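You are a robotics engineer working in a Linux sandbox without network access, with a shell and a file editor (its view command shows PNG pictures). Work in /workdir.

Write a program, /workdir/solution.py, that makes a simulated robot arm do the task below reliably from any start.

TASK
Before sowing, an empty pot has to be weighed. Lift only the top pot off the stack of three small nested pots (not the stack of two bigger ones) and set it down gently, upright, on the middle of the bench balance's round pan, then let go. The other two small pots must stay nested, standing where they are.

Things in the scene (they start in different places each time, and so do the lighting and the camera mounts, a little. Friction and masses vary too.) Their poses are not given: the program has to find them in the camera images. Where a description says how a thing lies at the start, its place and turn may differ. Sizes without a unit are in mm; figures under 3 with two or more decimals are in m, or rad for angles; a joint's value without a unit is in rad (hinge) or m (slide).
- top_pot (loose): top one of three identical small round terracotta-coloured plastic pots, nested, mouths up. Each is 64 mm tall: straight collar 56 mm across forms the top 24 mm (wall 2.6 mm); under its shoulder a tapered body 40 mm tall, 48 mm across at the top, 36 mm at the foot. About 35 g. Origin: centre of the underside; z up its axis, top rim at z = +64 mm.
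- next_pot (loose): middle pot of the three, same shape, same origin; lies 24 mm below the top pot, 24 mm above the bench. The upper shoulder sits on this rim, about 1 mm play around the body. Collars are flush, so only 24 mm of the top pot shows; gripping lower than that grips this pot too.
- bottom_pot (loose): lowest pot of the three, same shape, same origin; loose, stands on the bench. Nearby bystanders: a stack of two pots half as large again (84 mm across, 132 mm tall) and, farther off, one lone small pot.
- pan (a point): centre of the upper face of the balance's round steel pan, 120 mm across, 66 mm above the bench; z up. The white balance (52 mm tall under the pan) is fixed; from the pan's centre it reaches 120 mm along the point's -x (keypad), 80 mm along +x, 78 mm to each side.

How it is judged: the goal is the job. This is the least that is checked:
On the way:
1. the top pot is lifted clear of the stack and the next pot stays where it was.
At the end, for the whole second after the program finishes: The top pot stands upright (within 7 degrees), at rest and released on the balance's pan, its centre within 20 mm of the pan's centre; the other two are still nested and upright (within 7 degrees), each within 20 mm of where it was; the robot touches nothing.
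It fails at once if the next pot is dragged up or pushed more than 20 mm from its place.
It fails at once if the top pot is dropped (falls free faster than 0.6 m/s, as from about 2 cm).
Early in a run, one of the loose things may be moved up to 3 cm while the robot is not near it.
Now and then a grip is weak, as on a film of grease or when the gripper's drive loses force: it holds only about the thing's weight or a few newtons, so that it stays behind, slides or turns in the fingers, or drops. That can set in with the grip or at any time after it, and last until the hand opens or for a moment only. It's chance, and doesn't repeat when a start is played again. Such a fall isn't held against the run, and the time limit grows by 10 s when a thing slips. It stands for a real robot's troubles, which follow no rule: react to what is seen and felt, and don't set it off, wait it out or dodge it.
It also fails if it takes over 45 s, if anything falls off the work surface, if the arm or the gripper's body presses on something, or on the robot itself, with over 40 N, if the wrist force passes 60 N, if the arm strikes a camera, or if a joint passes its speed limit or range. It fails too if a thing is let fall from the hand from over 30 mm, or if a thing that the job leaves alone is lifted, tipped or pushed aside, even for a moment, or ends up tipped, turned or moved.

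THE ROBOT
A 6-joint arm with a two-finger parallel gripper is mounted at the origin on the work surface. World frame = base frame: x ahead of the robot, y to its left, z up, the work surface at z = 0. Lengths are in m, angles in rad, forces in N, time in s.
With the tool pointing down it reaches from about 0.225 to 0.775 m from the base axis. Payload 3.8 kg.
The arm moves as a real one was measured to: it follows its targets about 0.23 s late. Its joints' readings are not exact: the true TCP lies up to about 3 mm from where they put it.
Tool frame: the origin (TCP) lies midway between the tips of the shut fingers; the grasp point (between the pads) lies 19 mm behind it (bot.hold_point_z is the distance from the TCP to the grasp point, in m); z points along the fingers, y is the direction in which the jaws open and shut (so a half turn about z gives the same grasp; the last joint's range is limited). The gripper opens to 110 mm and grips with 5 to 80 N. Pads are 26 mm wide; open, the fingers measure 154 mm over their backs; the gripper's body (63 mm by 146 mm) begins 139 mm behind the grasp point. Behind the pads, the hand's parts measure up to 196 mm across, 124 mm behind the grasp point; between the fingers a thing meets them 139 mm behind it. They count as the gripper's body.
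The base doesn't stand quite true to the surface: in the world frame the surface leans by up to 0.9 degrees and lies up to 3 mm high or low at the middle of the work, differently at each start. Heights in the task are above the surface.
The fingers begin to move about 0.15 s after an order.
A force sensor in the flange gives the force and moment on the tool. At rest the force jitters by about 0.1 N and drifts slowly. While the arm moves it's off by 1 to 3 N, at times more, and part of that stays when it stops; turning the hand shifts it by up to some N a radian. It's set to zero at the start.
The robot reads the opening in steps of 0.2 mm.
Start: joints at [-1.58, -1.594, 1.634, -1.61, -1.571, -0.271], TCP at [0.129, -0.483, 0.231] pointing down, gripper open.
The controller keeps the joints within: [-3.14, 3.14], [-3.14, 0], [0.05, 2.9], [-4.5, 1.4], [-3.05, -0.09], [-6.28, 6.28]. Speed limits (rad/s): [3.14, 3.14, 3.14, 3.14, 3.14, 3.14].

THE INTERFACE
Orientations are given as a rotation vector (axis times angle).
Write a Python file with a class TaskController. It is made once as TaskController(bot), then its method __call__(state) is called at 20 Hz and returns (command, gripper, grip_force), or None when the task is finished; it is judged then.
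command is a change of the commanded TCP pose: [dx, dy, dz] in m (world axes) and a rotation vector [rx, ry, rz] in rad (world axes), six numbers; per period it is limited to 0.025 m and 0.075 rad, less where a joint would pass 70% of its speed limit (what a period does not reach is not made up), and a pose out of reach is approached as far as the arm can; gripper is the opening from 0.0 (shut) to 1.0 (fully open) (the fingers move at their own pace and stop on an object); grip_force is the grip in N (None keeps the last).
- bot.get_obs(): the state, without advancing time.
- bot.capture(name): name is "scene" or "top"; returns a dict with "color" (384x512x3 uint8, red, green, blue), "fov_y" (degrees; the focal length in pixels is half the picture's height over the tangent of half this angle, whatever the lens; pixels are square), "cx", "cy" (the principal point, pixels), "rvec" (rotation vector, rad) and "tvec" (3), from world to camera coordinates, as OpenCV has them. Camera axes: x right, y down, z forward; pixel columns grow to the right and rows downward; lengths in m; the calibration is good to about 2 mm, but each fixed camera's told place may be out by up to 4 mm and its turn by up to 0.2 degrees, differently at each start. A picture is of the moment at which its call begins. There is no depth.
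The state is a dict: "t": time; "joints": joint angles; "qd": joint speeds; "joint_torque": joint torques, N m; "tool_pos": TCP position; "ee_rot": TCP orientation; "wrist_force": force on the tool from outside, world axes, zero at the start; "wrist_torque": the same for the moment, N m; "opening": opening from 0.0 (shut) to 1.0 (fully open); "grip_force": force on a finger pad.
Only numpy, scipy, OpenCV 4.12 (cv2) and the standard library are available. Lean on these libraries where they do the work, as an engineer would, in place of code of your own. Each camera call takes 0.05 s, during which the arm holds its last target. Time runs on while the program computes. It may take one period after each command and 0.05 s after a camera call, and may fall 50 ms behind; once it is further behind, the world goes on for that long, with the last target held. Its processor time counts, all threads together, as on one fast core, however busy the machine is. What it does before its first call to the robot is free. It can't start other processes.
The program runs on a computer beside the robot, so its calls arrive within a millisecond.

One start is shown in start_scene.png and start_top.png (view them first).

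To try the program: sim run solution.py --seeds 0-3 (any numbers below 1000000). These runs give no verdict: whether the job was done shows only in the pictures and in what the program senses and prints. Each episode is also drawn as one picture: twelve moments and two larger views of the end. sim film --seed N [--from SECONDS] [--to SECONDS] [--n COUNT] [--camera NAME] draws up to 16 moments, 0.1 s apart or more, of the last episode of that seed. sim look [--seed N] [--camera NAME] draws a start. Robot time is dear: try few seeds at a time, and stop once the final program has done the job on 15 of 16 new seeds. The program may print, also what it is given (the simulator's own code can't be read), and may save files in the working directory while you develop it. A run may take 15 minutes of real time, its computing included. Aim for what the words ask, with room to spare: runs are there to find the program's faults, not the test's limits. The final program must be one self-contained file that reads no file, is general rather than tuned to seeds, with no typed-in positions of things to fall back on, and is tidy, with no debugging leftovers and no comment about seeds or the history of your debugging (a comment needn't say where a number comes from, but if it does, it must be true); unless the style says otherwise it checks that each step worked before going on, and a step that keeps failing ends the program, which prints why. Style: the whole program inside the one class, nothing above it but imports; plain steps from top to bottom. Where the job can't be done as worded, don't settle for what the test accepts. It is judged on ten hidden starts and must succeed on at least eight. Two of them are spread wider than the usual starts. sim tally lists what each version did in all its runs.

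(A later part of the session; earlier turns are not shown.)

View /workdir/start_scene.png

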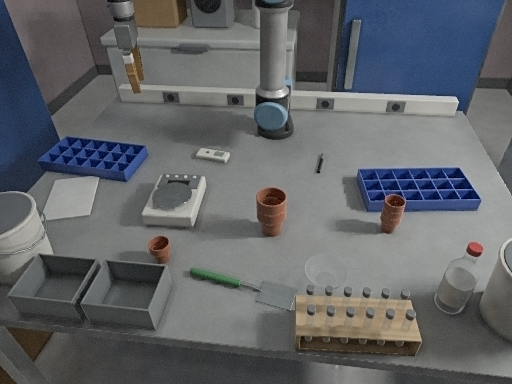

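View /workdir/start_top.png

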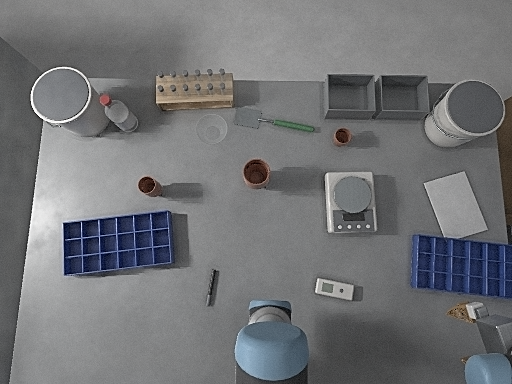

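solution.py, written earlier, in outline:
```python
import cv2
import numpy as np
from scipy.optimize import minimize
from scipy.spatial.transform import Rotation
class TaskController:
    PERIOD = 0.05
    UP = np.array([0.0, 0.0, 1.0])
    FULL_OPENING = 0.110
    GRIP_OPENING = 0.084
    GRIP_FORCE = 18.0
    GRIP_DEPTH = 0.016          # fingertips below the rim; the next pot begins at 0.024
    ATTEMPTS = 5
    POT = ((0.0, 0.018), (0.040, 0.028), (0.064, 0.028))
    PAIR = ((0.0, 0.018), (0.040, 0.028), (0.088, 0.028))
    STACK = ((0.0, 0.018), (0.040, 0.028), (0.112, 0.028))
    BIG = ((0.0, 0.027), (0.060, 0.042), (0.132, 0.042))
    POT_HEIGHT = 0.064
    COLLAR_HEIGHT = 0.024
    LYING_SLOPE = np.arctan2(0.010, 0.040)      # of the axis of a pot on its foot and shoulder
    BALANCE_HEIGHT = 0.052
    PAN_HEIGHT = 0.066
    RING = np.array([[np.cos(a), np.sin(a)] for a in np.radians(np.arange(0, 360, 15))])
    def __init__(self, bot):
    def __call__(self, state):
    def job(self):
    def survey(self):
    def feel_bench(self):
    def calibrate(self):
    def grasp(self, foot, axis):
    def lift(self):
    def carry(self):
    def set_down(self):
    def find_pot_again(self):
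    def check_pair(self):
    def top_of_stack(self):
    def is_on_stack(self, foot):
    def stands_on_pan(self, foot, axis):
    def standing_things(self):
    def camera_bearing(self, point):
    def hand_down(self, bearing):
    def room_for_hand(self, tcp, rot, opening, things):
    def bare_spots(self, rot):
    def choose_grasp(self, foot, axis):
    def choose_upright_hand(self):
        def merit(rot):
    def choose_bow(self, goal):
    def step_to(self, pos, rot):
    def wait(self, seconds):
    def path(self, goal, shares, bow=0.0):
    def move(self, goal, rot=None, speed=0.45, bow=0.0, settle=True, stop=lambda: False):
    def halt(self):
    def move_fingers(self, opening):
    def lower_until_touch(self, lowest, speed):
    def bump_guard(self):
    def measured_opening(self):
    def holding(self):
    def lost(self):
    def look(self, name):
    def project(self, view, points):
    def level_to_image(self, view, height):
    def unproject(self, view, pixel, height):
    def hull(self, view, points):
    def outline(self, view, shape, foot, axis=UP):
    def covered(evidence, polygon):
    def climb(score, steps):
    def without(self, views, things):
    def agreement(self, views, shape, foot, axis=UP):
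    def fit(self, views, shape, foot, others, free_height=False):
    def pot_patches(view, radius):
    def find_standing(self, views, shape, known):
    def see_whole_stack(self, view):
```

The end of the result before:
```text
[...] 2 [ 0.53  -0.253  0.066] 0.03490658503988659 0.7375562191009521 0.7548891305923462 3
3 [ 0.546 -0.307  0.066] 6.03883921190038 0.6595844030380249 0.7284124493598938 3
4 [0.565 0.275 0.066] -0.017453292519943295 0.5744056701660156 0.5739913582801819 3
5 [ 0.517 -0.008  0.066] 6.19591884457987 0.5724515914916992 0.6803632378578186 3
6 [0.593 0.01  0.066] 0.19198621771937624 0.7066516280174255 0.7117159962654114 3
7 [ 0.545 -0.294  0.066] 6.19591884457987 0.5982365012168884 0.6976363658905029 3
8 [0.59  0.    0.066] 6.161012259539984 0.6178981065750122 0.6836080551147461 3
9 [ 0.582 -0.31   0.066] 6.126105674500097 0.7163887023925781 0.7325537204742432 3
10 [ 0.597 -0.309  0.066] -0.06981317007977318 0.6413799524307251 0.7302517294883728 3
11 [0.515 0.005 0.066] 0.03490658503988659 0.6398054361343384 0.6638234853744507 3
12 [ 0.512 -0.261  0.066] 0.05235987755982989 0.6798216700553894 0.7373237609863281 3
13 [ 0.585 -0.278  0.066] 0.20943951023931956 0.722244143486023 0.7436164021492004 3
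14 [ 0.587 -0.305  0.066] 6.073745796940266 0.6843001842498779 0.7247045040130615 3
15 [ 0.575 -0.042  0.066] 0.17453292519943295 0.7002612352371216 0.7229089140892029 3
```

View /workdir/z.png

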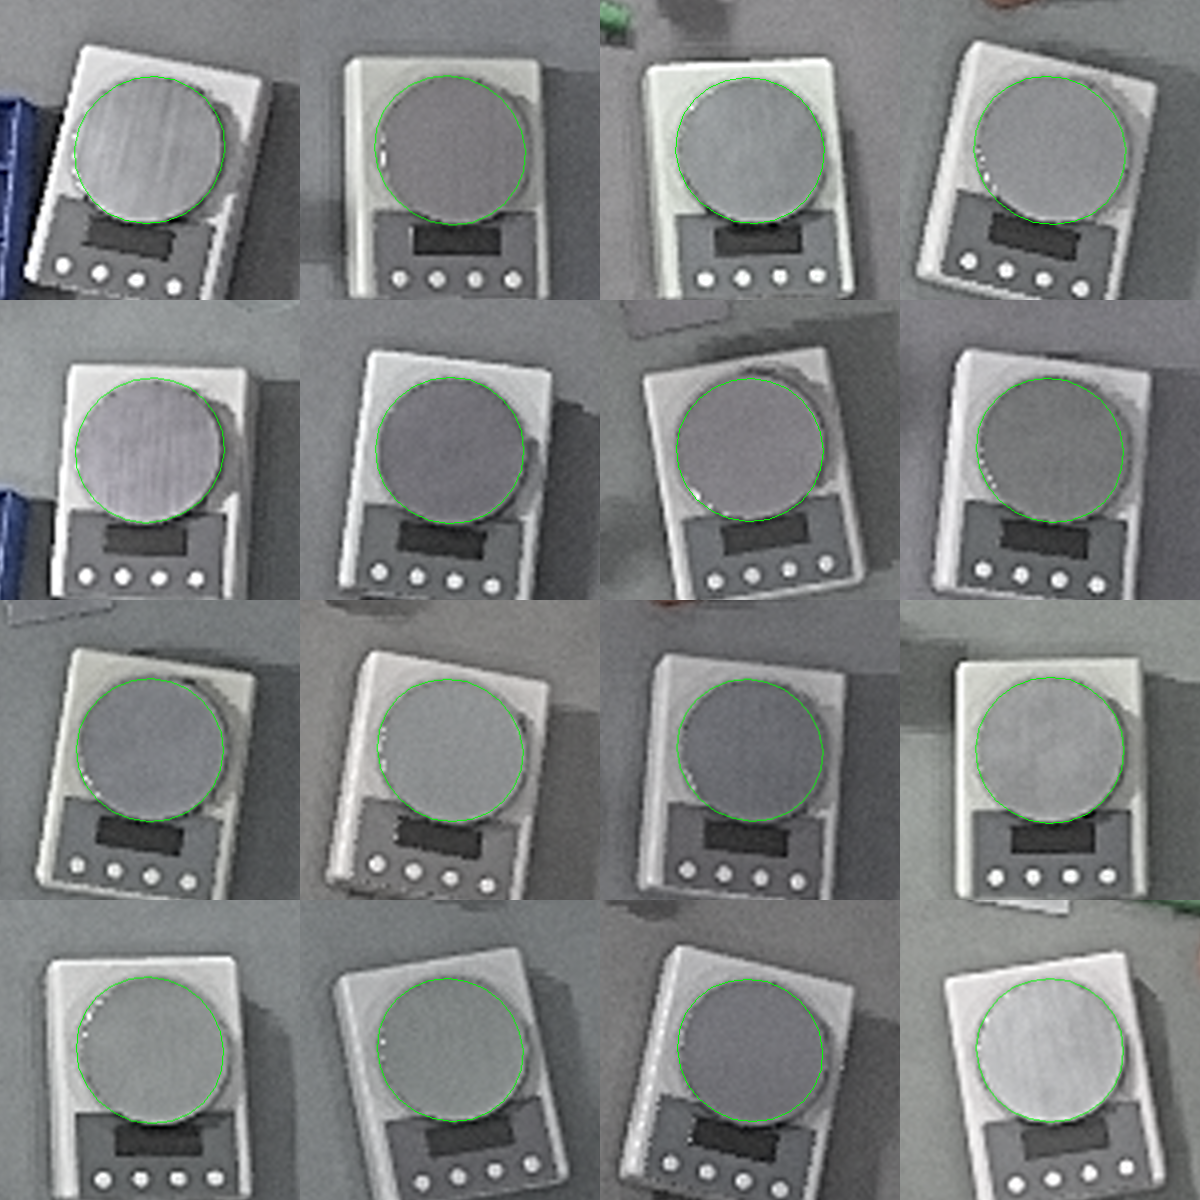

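```bash
cd /workdir; cat > hooks.txt <<'E'

import pickle, os
np.set_printoptions(precision=4,suppress=True,linewidth=200)
Base=TaskController
class TaskController(Base):
    def __init__(s,bot):
        s.log=[];s.shots=[];s.ev=[]
        class Spy:
            def capture(_,n):
                r=bot.capture(n);s.shots.append((n,r,s.state));return r
        super().__init__(Spy())
    def __call__(s,st):
        r=super().__call__(st);s.log.append(dict(st,cmd=s.pos.copy(),op=s.opening))
        if r is None:
            name='%d_%d'%tuple(np.abs(s.shots[0][1]['tvec'][:2])*1e4);print('log',name)
            pickle.dump(dict(log=s.log,shots=s.shots,ev=s.ev,v={k:getattr(s,k,None) for k in('shift','bench','stack','pan','bystanders','balance_turn')}),open(f'/workdir/ex/{name}.pkl','wb'))
            return r
        return s.meddle(r)
    def meddle(s,r): return r
def wrap(n):
    f=getattr(Base,n)
    def g(s,*a,**k):
        s.ev.append((n,s.state['t']));r=yield from f(s,*a,**k)
        extra={'feel_bench':lambda:s.bench,'calibrate':lambda:(s.shift,s.stack,s.pan),'grasp':lambda:(s.measured_opening(),s.state['grip_force'])}.get(n,lambda:'')()
        print('%.1f'%s.state['t'],n,r,extra);return r
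    setattr(TaskController,n,g)
for n in('feel_bench','calibrate','grasp','lift','carry','set_down','find_pot_again','lower_until_touch'): wrap(n)
def wrap2(n):
    f=getattr(Base,n)
    def g(s,*a,**k):
        r=f(s,*a,**k);print('   ',n,r,s.stack if n=='see_whole_stack' else '');return r
    setattr(TaskController,n,g)
for n in('find_fingers','sag_in_hand','see_whole_stack','find_loose_pot','choose_bow'): wrap2(n)
def fit(s,views,shape,foot,*a,**k):
    r=Base.fit(s,views,shape,foot,*a,**k)
    if s.state['t']>12 and shape is not s.STACK: print('    fit',shape[-1][0],(r[0]-foot)*1e3,round(r[1],2))
    return r
TaskController.fit=fit
E
cat solution.py hooks.txt > dev.py; sim run dev.py --seeds 0-2
```

```text
seed 0: ran (24.02 s, 0.07 s of it while the program computed)
  peaks (forces smoothed over 0.04 s; joint_speed as a share of its limit): {'wrist_N': 15.88, 'joint_speed': 0.29}
  printed:
    6.1 lower_until_touch 0.005035535762968127 
    6.8 feel_bench None 0.005035535762968127
        find_fingers (array([ 1.1707, -1.4042]), np.float64(0.8346700434689955)) 
        see_whole_stack True [0.4452 0.3127 0.005 ]
    7.9 calibrate None ({'scene': array([ 1.1707, -1.4042]), 'top': array([-0.971 , -3.4623])}, array([0.4452, 0.3127, 0.005 ]), array([ 0.5337, -0.3082,  0.071 ]))
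        see_whole_stack True [0.4452 0.3127 0.005 ]
    11.0 grasp None (0.05370190045248869, 17.99998843402136)
    12.6 lift None 
        choose_bow (np.float64(0.2), 0.15) 
    16.3 carry None 
        sag_in_hand 0.004 
    20.6 lower_until_touch 0.11399432048013211 
        fit 0.064 [8.668  3.3203 0.    ] 0.69
    22.6 set_down None 
        fit 0.088 [-0.532   0.4381  0.    ] 0.84
    Done: the pot stands on the pan.
    log 482_3033
seed 1: ran (20.66 s, 0.06 s of it while the program computed)
  peaks (forces smoothed over 0.04 s; joint_speed as a share of its limit): {'wrist_N': 16.69, 'joint_speed': 0.27}
  printed:
    5.5 lower_until_touch -0.0004710589242421029 
    6.2 feel_bench None -0.0004710589242421029
        find_fingers (array([0.5231, 3.4804]), np.float64(0.8206156162417962)) 
        see_whole_stack True [ 0.6083  0.0848 -0.0005]
    7.4 calibrate None ({'scene': array([0.5231, 3.4804]), 'top': array([-2.5232, -2.8011])}, array([ 0.6083,  0.0848, -0.0005]), array([ 0.5206, -0.2608,  0.0655]))
        see_whole_stack True [ 0.6083  0.0848 -0.0005]
    10.5 grasp None (0.05237592760180995, 17.91386801021872)
    12.1 lift None 
        choose_bow (np.float64(0.0), 0.15) 
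    14.3 carry None 
        sag_in_hand 0.0 
    17.2 lower_until_touch 0.11471570905175729 
        fit 0.064 [-1.0299  1.0476  0.    ] 0.76
    19.3 set_down None 
        fit 0.088 [0.1184 0.0234 0.    ] 0.77
    Done: the pot stands on the pan.
    log 205_2974
seed 2: ran (21.97 s, 0.07 s of it while the program computed)
  peaks (forces smoothed over 0.04 s; joint_speed as a share of its limit): {'wrist_N': 13.38, 'joint_speed': 0.55}
  printed:
    5.2 lower_until_touch -0.004062112118578806 
    5.9 feel_bench None -0.004062112118578806
        find_fingers (array([1.5925, 2.7794]), np.float64(0.7035017813519775)) 
        see_whole_stack True [ 0.5599 -0.3356 -0.0041]
    7.1 calibrate None ({'scene': array([1.5925, 2.7794]), 'top': array([-1.0328, -5.0633])}, array([ 0.5599, -0.3356, -0.0041]), array([0.497 , 0.3016, 0.0619]))
        see_whole_stack True [ 0.5596 -0.3356 -0.0041]
    10.2 grasp None (0.053038914027149324, 17.768457988243398)
    11.8 lift None 
        choose_bow (np.float64(0.25), np.float64(0.12987451857290147)) 
    15.8 carry None 
        sag_in_hand 0.0 
    18.5 lower_until_touch 0.1159820152041511 
        fit 0.064 [-8.8723  1.59    0.    ] 0.85
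    20.6 set_down None 
        fit 0.088 [-0.1069  1.2314  0.    ] 0.77
    Done: the pot stands on the pan.
    log 675_3164
seed 0 drawn, picture: /workdir/pics/film_8_0.png
seed 1 drawn, picture: /workdir/pics/film_8_1.png
seed 2 drawn, picture: /workdir/pics/film_8_2.png
3 run
```

View /workdir/pics/film_8_2.png

```bash
cd /workdir; cat > show.py <<'E'
import pickle,cv2,numpy as np,sys
from solution import TaskController as T
np.set_printoptions(precision=2,suppress=True,linewidth=200)
class B:
    def capture(s,n): return s.r
rows=[]
for name in sys.argv[1:]:
    d=pickle.load(open(f'ex/{name}.pkl','rb'));b=B();c=T(b);c.__dict__.update(d['v']);row=[]
    for n,r,st in d['shots'][2:]:
        if n!='scene':continue
        b.r=r;v=c.look(n);k=7
        im=cv2.resize(r['color'][...,::-1],None,fx=k,fy=k,interpolation=cv2.INTER_CUBIC)
        def dr(o,col): cv2.polylines(im,[np.round((o+.5)*k-.5).astype(np.int32)],True,col)
        dr(c.outline(v,c.STACK,c.stack),(0,255,0));dr(c.project(v,c.pan+np.c_[c.RING*.06,np.zeros(24)]),(0,255,0));dr(c.outline(v,c.POT,c.pan),(255,255,0))
        from scipy.spatial.transform import Rotation
        rot=Rotation.from_rotvec(st['ee_rot'])
        for side in(-1,1): dr(c.hull(v,st['tool_pos']+rot.apply([[x,side*(st['opening']*.055+y),z] for x in(-.013,.013) for y,z in((0,0),(.002,0),(0,-.106),(.041,-.106))])),(0,0,255))
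        row.append(cv2.getRectSubPix(im,(480,620),tuple(np.round(c.project(v,st['tool_pos'])*k+[0,70]))))
    rows.append(np.hstack((row+[row[0]*0]*4)[:4]))
cv2.imwrite('z.png',np.vstack(rows))
E
python3 show.py 482_3033 205_2974 675_3164
cat > tr.py <<'E'
import pickle,sys,numpy as np
np.set_printoptions(precision=2,suppress=True,linewidth=200)
d=pickle.load(open(f'ex/{sys.argv[1]}.pkl','rb'))
for l in d['log'][::int(sys.argv[4]) if len(sys.argv)>4 else 1]:
    if float(sys.argv[2])<l['t']<float(sys.argv[3]): print('%.2f'%l['t'],l['tool_pos']*1e3,'%.1f'%(l['cmd'][2]*1e3),l['wrist_force'],l['wrist_torque'],'%.1f %.1f %.1f'%(l['op']*1e3,l['opening']*110,l['grip_force']))
E
python3 tr.py 675_3164 9 11.5 2;python3 tr.py 675_3164 17.7 19.5
```

View /workdir/z.png

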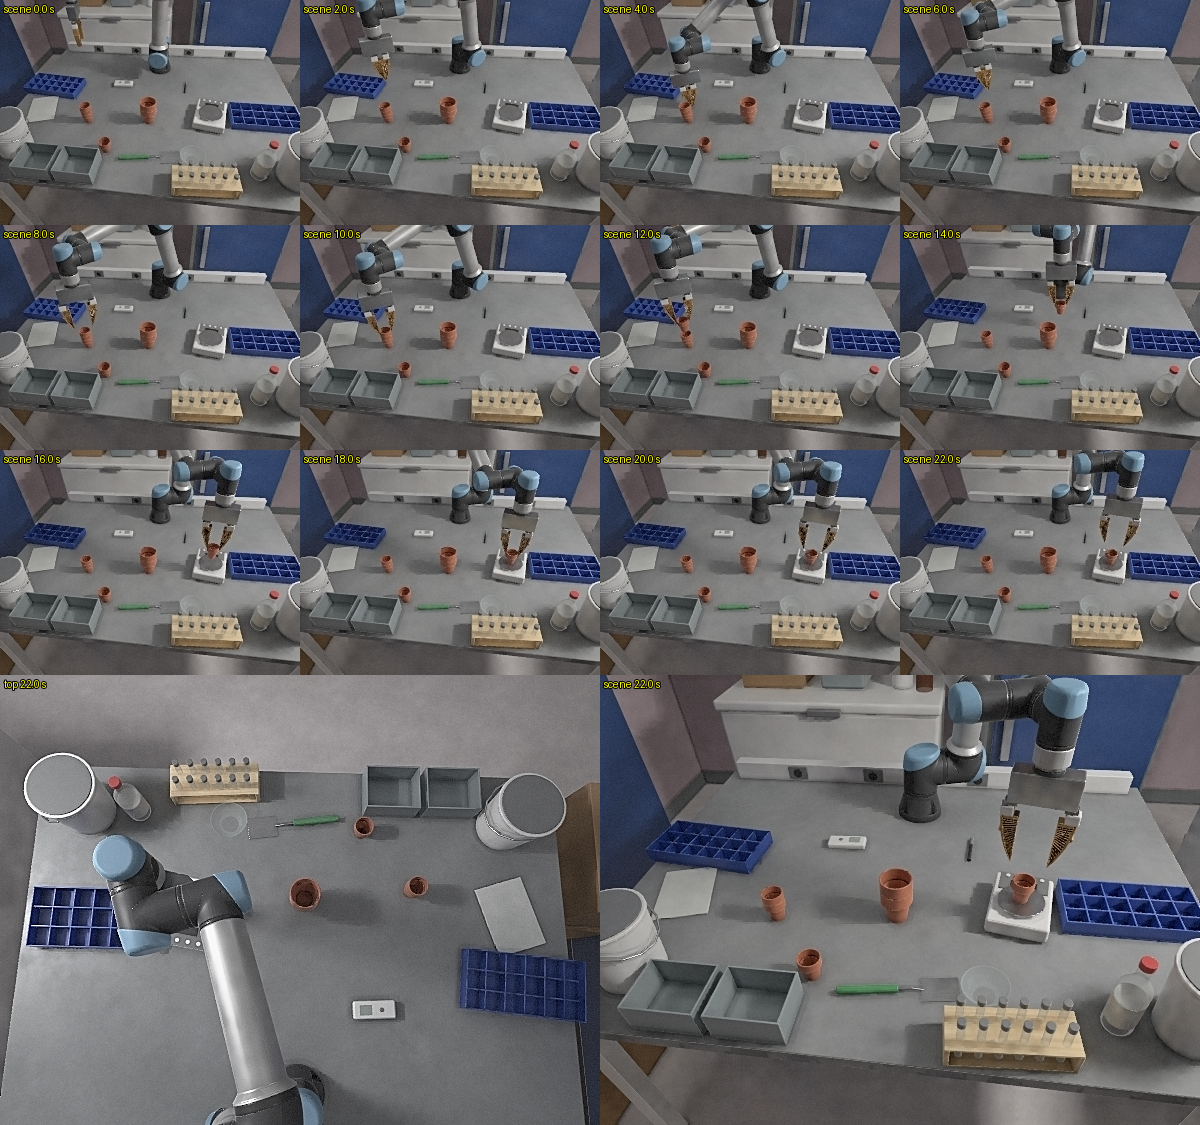

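```text
9.07 [ 559.57 -335.56   93.22] 91.9 [-1.6 -1.1  0.1] [-0.01 -0.03 -0.03] 84.0 84.0 0.0
9.17 [ 559.58 -335.58   92.5 ] 91.9 [-1.66 -1.26  0.16] [-0.01 -0.02 -0.04] 84.0 84.0 0.0
9.27 [ 559.59 -335.59   92.19] 91.9 [-1.6  -1.19  0.15] [-0.01 -0.02 -0.04] 78.3 84.0 0.0
9.37 [ 559.59 -335.58   92.04] 91.9 [-1.74 -0.99  0.06] [-0.01 -0.03 -0.02] 72.7 84.0 0.0
9.47 [ 559.59 -335.58   91.98] 91.9 [-1.73 -1.1   0.23] [-0.   -0.02 -0.04] 67.0 79.6 0.0
9.57 [ 559.6  -335.59   91.96] 91.9 [-1.66 -1.05  0.37] [-0.01 -0.03 -0.04] 61.3 74.3 0.0
9.67 [ 559.59 -335.59   91.94] 91.9 [-1.77 -1.05  0.27] [-0.   -0.02 -0.03] 55.7 68.5 0.0
9.77 [ 559.59 -335.6    91.94] 91.9 [-1.57 -1.06  0.32] [-0.   -0.02 -0.03] 50.0 62.8 0.0
9.87 [ 559.61 -335.61   91.96] 91.9 [-1.61 -1.35  0.54] [-0.09 -0.07 -0.03] 0.0 57.2 0.1
9.97 [ 559.62 -335.63   91.97] 91.9 [-1.67 -1.43  0.37] [-0.06 -0.06 -0.03] 0.0 53.0 17.8
10.07 [ 559.62 -335.63   91.97] 91.9 [-1.67 -1.56  0.25] [-0.07 -0.07 -0.04] 0.0 53.0 17.8
10.17 [ 559.62 -335.63   91.98] 92.2 [-1.66 -1.33  0.37] [-0.07 -0.07 -0.04] 0.0 53.0 17.8
10.27 [ 559.61 -335.63   91.99] 94.4 [-1.51 -1.51 -0.04] [-0.08 -0.07 -0.04] 0.0 53.0 17.8
10.37 [ 559.54 -335.56   92.29] 98.4 [-1.72 -1.4  -0.33] [-0.03 -0.03 -0.04] 0.0 53.0 17.8
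10.47 [ 559.53 -335.55   93.71] 103.9 [-1.94 -1.17 -0.77] [ 0.   -0.01 -0.04] 0.0 53.0 17.8
10.57 [ 559.54 -335.55   96.6 ] 110.5 [-1.66 -1.13 -1.07] [ 0.01 -0.02 -0.04] 0.0 53.0 17.8
10.67 [ 559.56 -335.56  100.93] 117.8 [-1.13 -0.47 -1.02] [-0.01 -0.02 -0.03] 0.0 53.0 17.8
10.77 [ 559.58 -335.58  106.5 ] 125.4 [-1.37 -1.04 -0.78] [-0.01 -0.01 -0.03] 0.0 53.0 17.8
10.87 [ 559.61 -335.61  113.02] 133.1 [-1.79 -1.21 -0.89] [ 0.01 -0.02 -0.04] 0.0 53.0 17.8
10.97 [ 559.63 -335.63  120.16] 140.4 [-1.56 -0.64 -0.56] [-0.   -0.01 -0.02] 0.0 53.0 17.8
11.07 [ 559.65 -335.65  127.56] 147.0 [-1.98 -1.09 -0.19] [ 0.   -0.   -0.02] 0.0 53.0 17.8
11.17 [ 559.66 -335.66  134.85] 152.5 [-1.85 -0.63 -0.53] [ 0.   -0.02 -0.03] 0.0 53.0 17.8
11.27 [ 559.67 -335.66  141.69] 156.5 [-1.46 -0.72 -0.53] [-0.01 -0.01 -0.03] 0.0 53.0 17.8
11.37 [ 559.67 -335.66  147.7 ] 158.6 [-1.89 -1.4  -0.66] [-0.   -0.01 -0.04] 0.0 53.0 17.8
11.47 [ 559.66 -335.66  152.51] 158.9 [-1.54 -1.2  -0.43] [ 0.01 -0.02 -0.03] 0.0 53.0 17.8
17.72 [497.   301.61 119.96] 117.5 [-2.37 -0.56 -0.08] [-0.01 -0.04 -0.03] 0.0 53.0 17.8
17.77 [497.   301.61 119.52] 117.1 [-2.48 -0.39 -0.32] [-0.01 -0.03 -0.04] 0.0 53.0 17.8
17.82 [497.   301.61 119.07] 116.6 [-2.34 -0.46 -0.02] [-0.01 -0.03 -0.05] 0.0 53.0 17.8
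17.87 [496.99 301.61 118.61] 116.2 [-2.44 -0.3   0.07] [-0.01 -0.04 -0.05] 0.0 53.0 17.8
17.92 [496.99 301.61 118.16] 115.7 [-2.57 -0.7   0.06] [-0.02 -0.04 -0.04] 0.0 53.0 17.8
17.97 [497.   301.61 117.72] 115.3 [-2.36 -0.49 -0.04] [-0.02 -0.03 -0.04] 0.0 53.0 17.8
18.02 [497.   301.61 117.27] 114.8 [-2.51 -0.81  0.26] [-0.01 -0.04 -0.03] 0.0 53.0 17.8
18.07 [496.99 301.61 116.82] 114.4 [-2.3  -0.53  0.39] [-0.01 -0.03 -0.05] 0.0 53.0 17.8
18.12 [497.   301.61 116.37] 113.9 [-2.2  -0.26  0.2 ] [-0.02 -0.03 -0.03] 0.0 53.0 17.8
18.17 [497.05 301.59 115.98] 115.7 [-2.95 -1.57  5.84] [-0.4   0.21 -0.04] 0.0 53.0 17.8
18.22 [497.25 301.56 115.88] 115.7 [-4.35 -2.24 10.14] [-0.73  0.62 -0.05] 0.0 53.0 17.8
18.27 [497.35 301.53 115.83] 115.7 [-5.26 -2.49 11.77] [-0.86  0.84 -0.05] 0.0 53.0 17.9
18.32 [497.35 301.54 115.89] 115.7 [-4.45 -2.22  9.72] [-0.77  0.72 -0.05] 0.0 53.0 17.9
18.37 [497.31 301.54 115.94] 115.7 [-4.24 -1.93  8.56] [-0.65  0.58 -0.05] 0.0 53.0 17.8
18.42 [497.27 301.55 115.96] 115.7 [-4.16 -1.92  7.19] [-0.58  0.49 -0.05] 0.0 53.0 17.8
18.47 [497.25 301.56 115.98] 115.7 [-3.89 -1.45  6.87] [-0.52  0.42 -0.04] 0.0 53.0 17.8
18.52 [497.23 301.56 116.01] 115.7 [-3.76 -1.23  5.94] [-0.48  0.36 -0.05] 53.0 53.0 17.8
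18.57 [497.22 301.56 116.01] 115.7 [-3.55 -1.22  5.56] [-0.45  0.34 -0.04] 55.9 53.0 17.8
18.62 [497.2  301.56 116.02] 115.7 [-3.68 -1.34  5.37] [-0.43  0.31 -0.04] 58.7 53.0 17.8
18.67 [497.2  301.56 116.02] 115.7 [-3.41 -1.04  5.26] [-0.43  0.31 -0.05] 61.5 53.0 17.8
18.72 [497.2  301.56 116.02] 115.7 [-3.41 -1.16  5.05] [-0.42  0.29 -0.05] 64.3 53.0 17.8
18.77 [497.14 301.59 115.94] 115.7 [-2.52 -0.42  1.99] [-0.19  0.07 -0.04] 67.1 55.0 1.5
18.82 [497.05 301.6  115.78] 115.7 [-2.24  0.15  0.55] [-0.02 -0.03 -0.03] 69.9 57.5 0.0
18.87 [497.02 301.61 115.71] 115.7 [-2.24  0.18  0.7 ] [-0.02 -0.04 -0.03] 72.7 60.1 0.0
18.92 [497.02 301.61 115.69] 115.7 [-2.43  0.11  0.65] [-0.02 -0.03 -0.04] 75.6 62.8 0.0
18.97 [497.01 301.61 115.68] 115.7 [-2.26  0.3   0.6 ] [-0.02 -0.04 -0.04] 78.4 65.6 0.0
19.02 [497.02 301.62 115.69] 115.7 [-2.34  0.17  0.47] [-0.02 -0.04 -0.03] 81.2 68.5 0.0
19.07 [497.01 301.62 115.67] 115.7 [-2.37  0.07  0.79] [-0.02 -0.03 -0.03] 84.0 71.2 0.0
19.12 [497.01 301.62 115.68] 115.7 [-2.34  0.13  0.63] [-0.03 -0.04 -0.02] 84.0 74.0 0.0
19.17 [497.02 301.62 115.69] 115.7 [-2.41  0.03  0.77] [-0.02 -0.04 -0.04] 84.0 76.9 0.0
19.22 [497.01 301.61 115.69] 115.7 [-2.34  0.1   0.42] [-0.02 -0.03 -0.04] 84.0 79.8 0.0
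19.27 [497.01 301.61 115.68] 115.7 [-2.4   0.11  0.64] [-0.03 -0.03 -0.04] 84.0 82.4 0.0
19.32 [497.02 301.62 115.69] 115.7 [-2.23  0.21  0.75] [-0.03 -0.03 -0.04] 84.0 83.5 0.0
19.37 [497.02 301.62 115.69] 115.7 [-2.34 -0.04  0.61] [-0.03 -0.03 -0.04] 84.0 83.8 0.0
19.42 [497.01 301.62 115.68] 116.6 [-2.37  0.18  0.54] [-0.02 -0.03 -0.03] 84.0 84.0 0.0
19.47 [497.01 301.61 115.69] 119.1 [-2.23  0.15  0.74] [-0.03 -0.03 -0.03] 84.0 84.0 0.0
```

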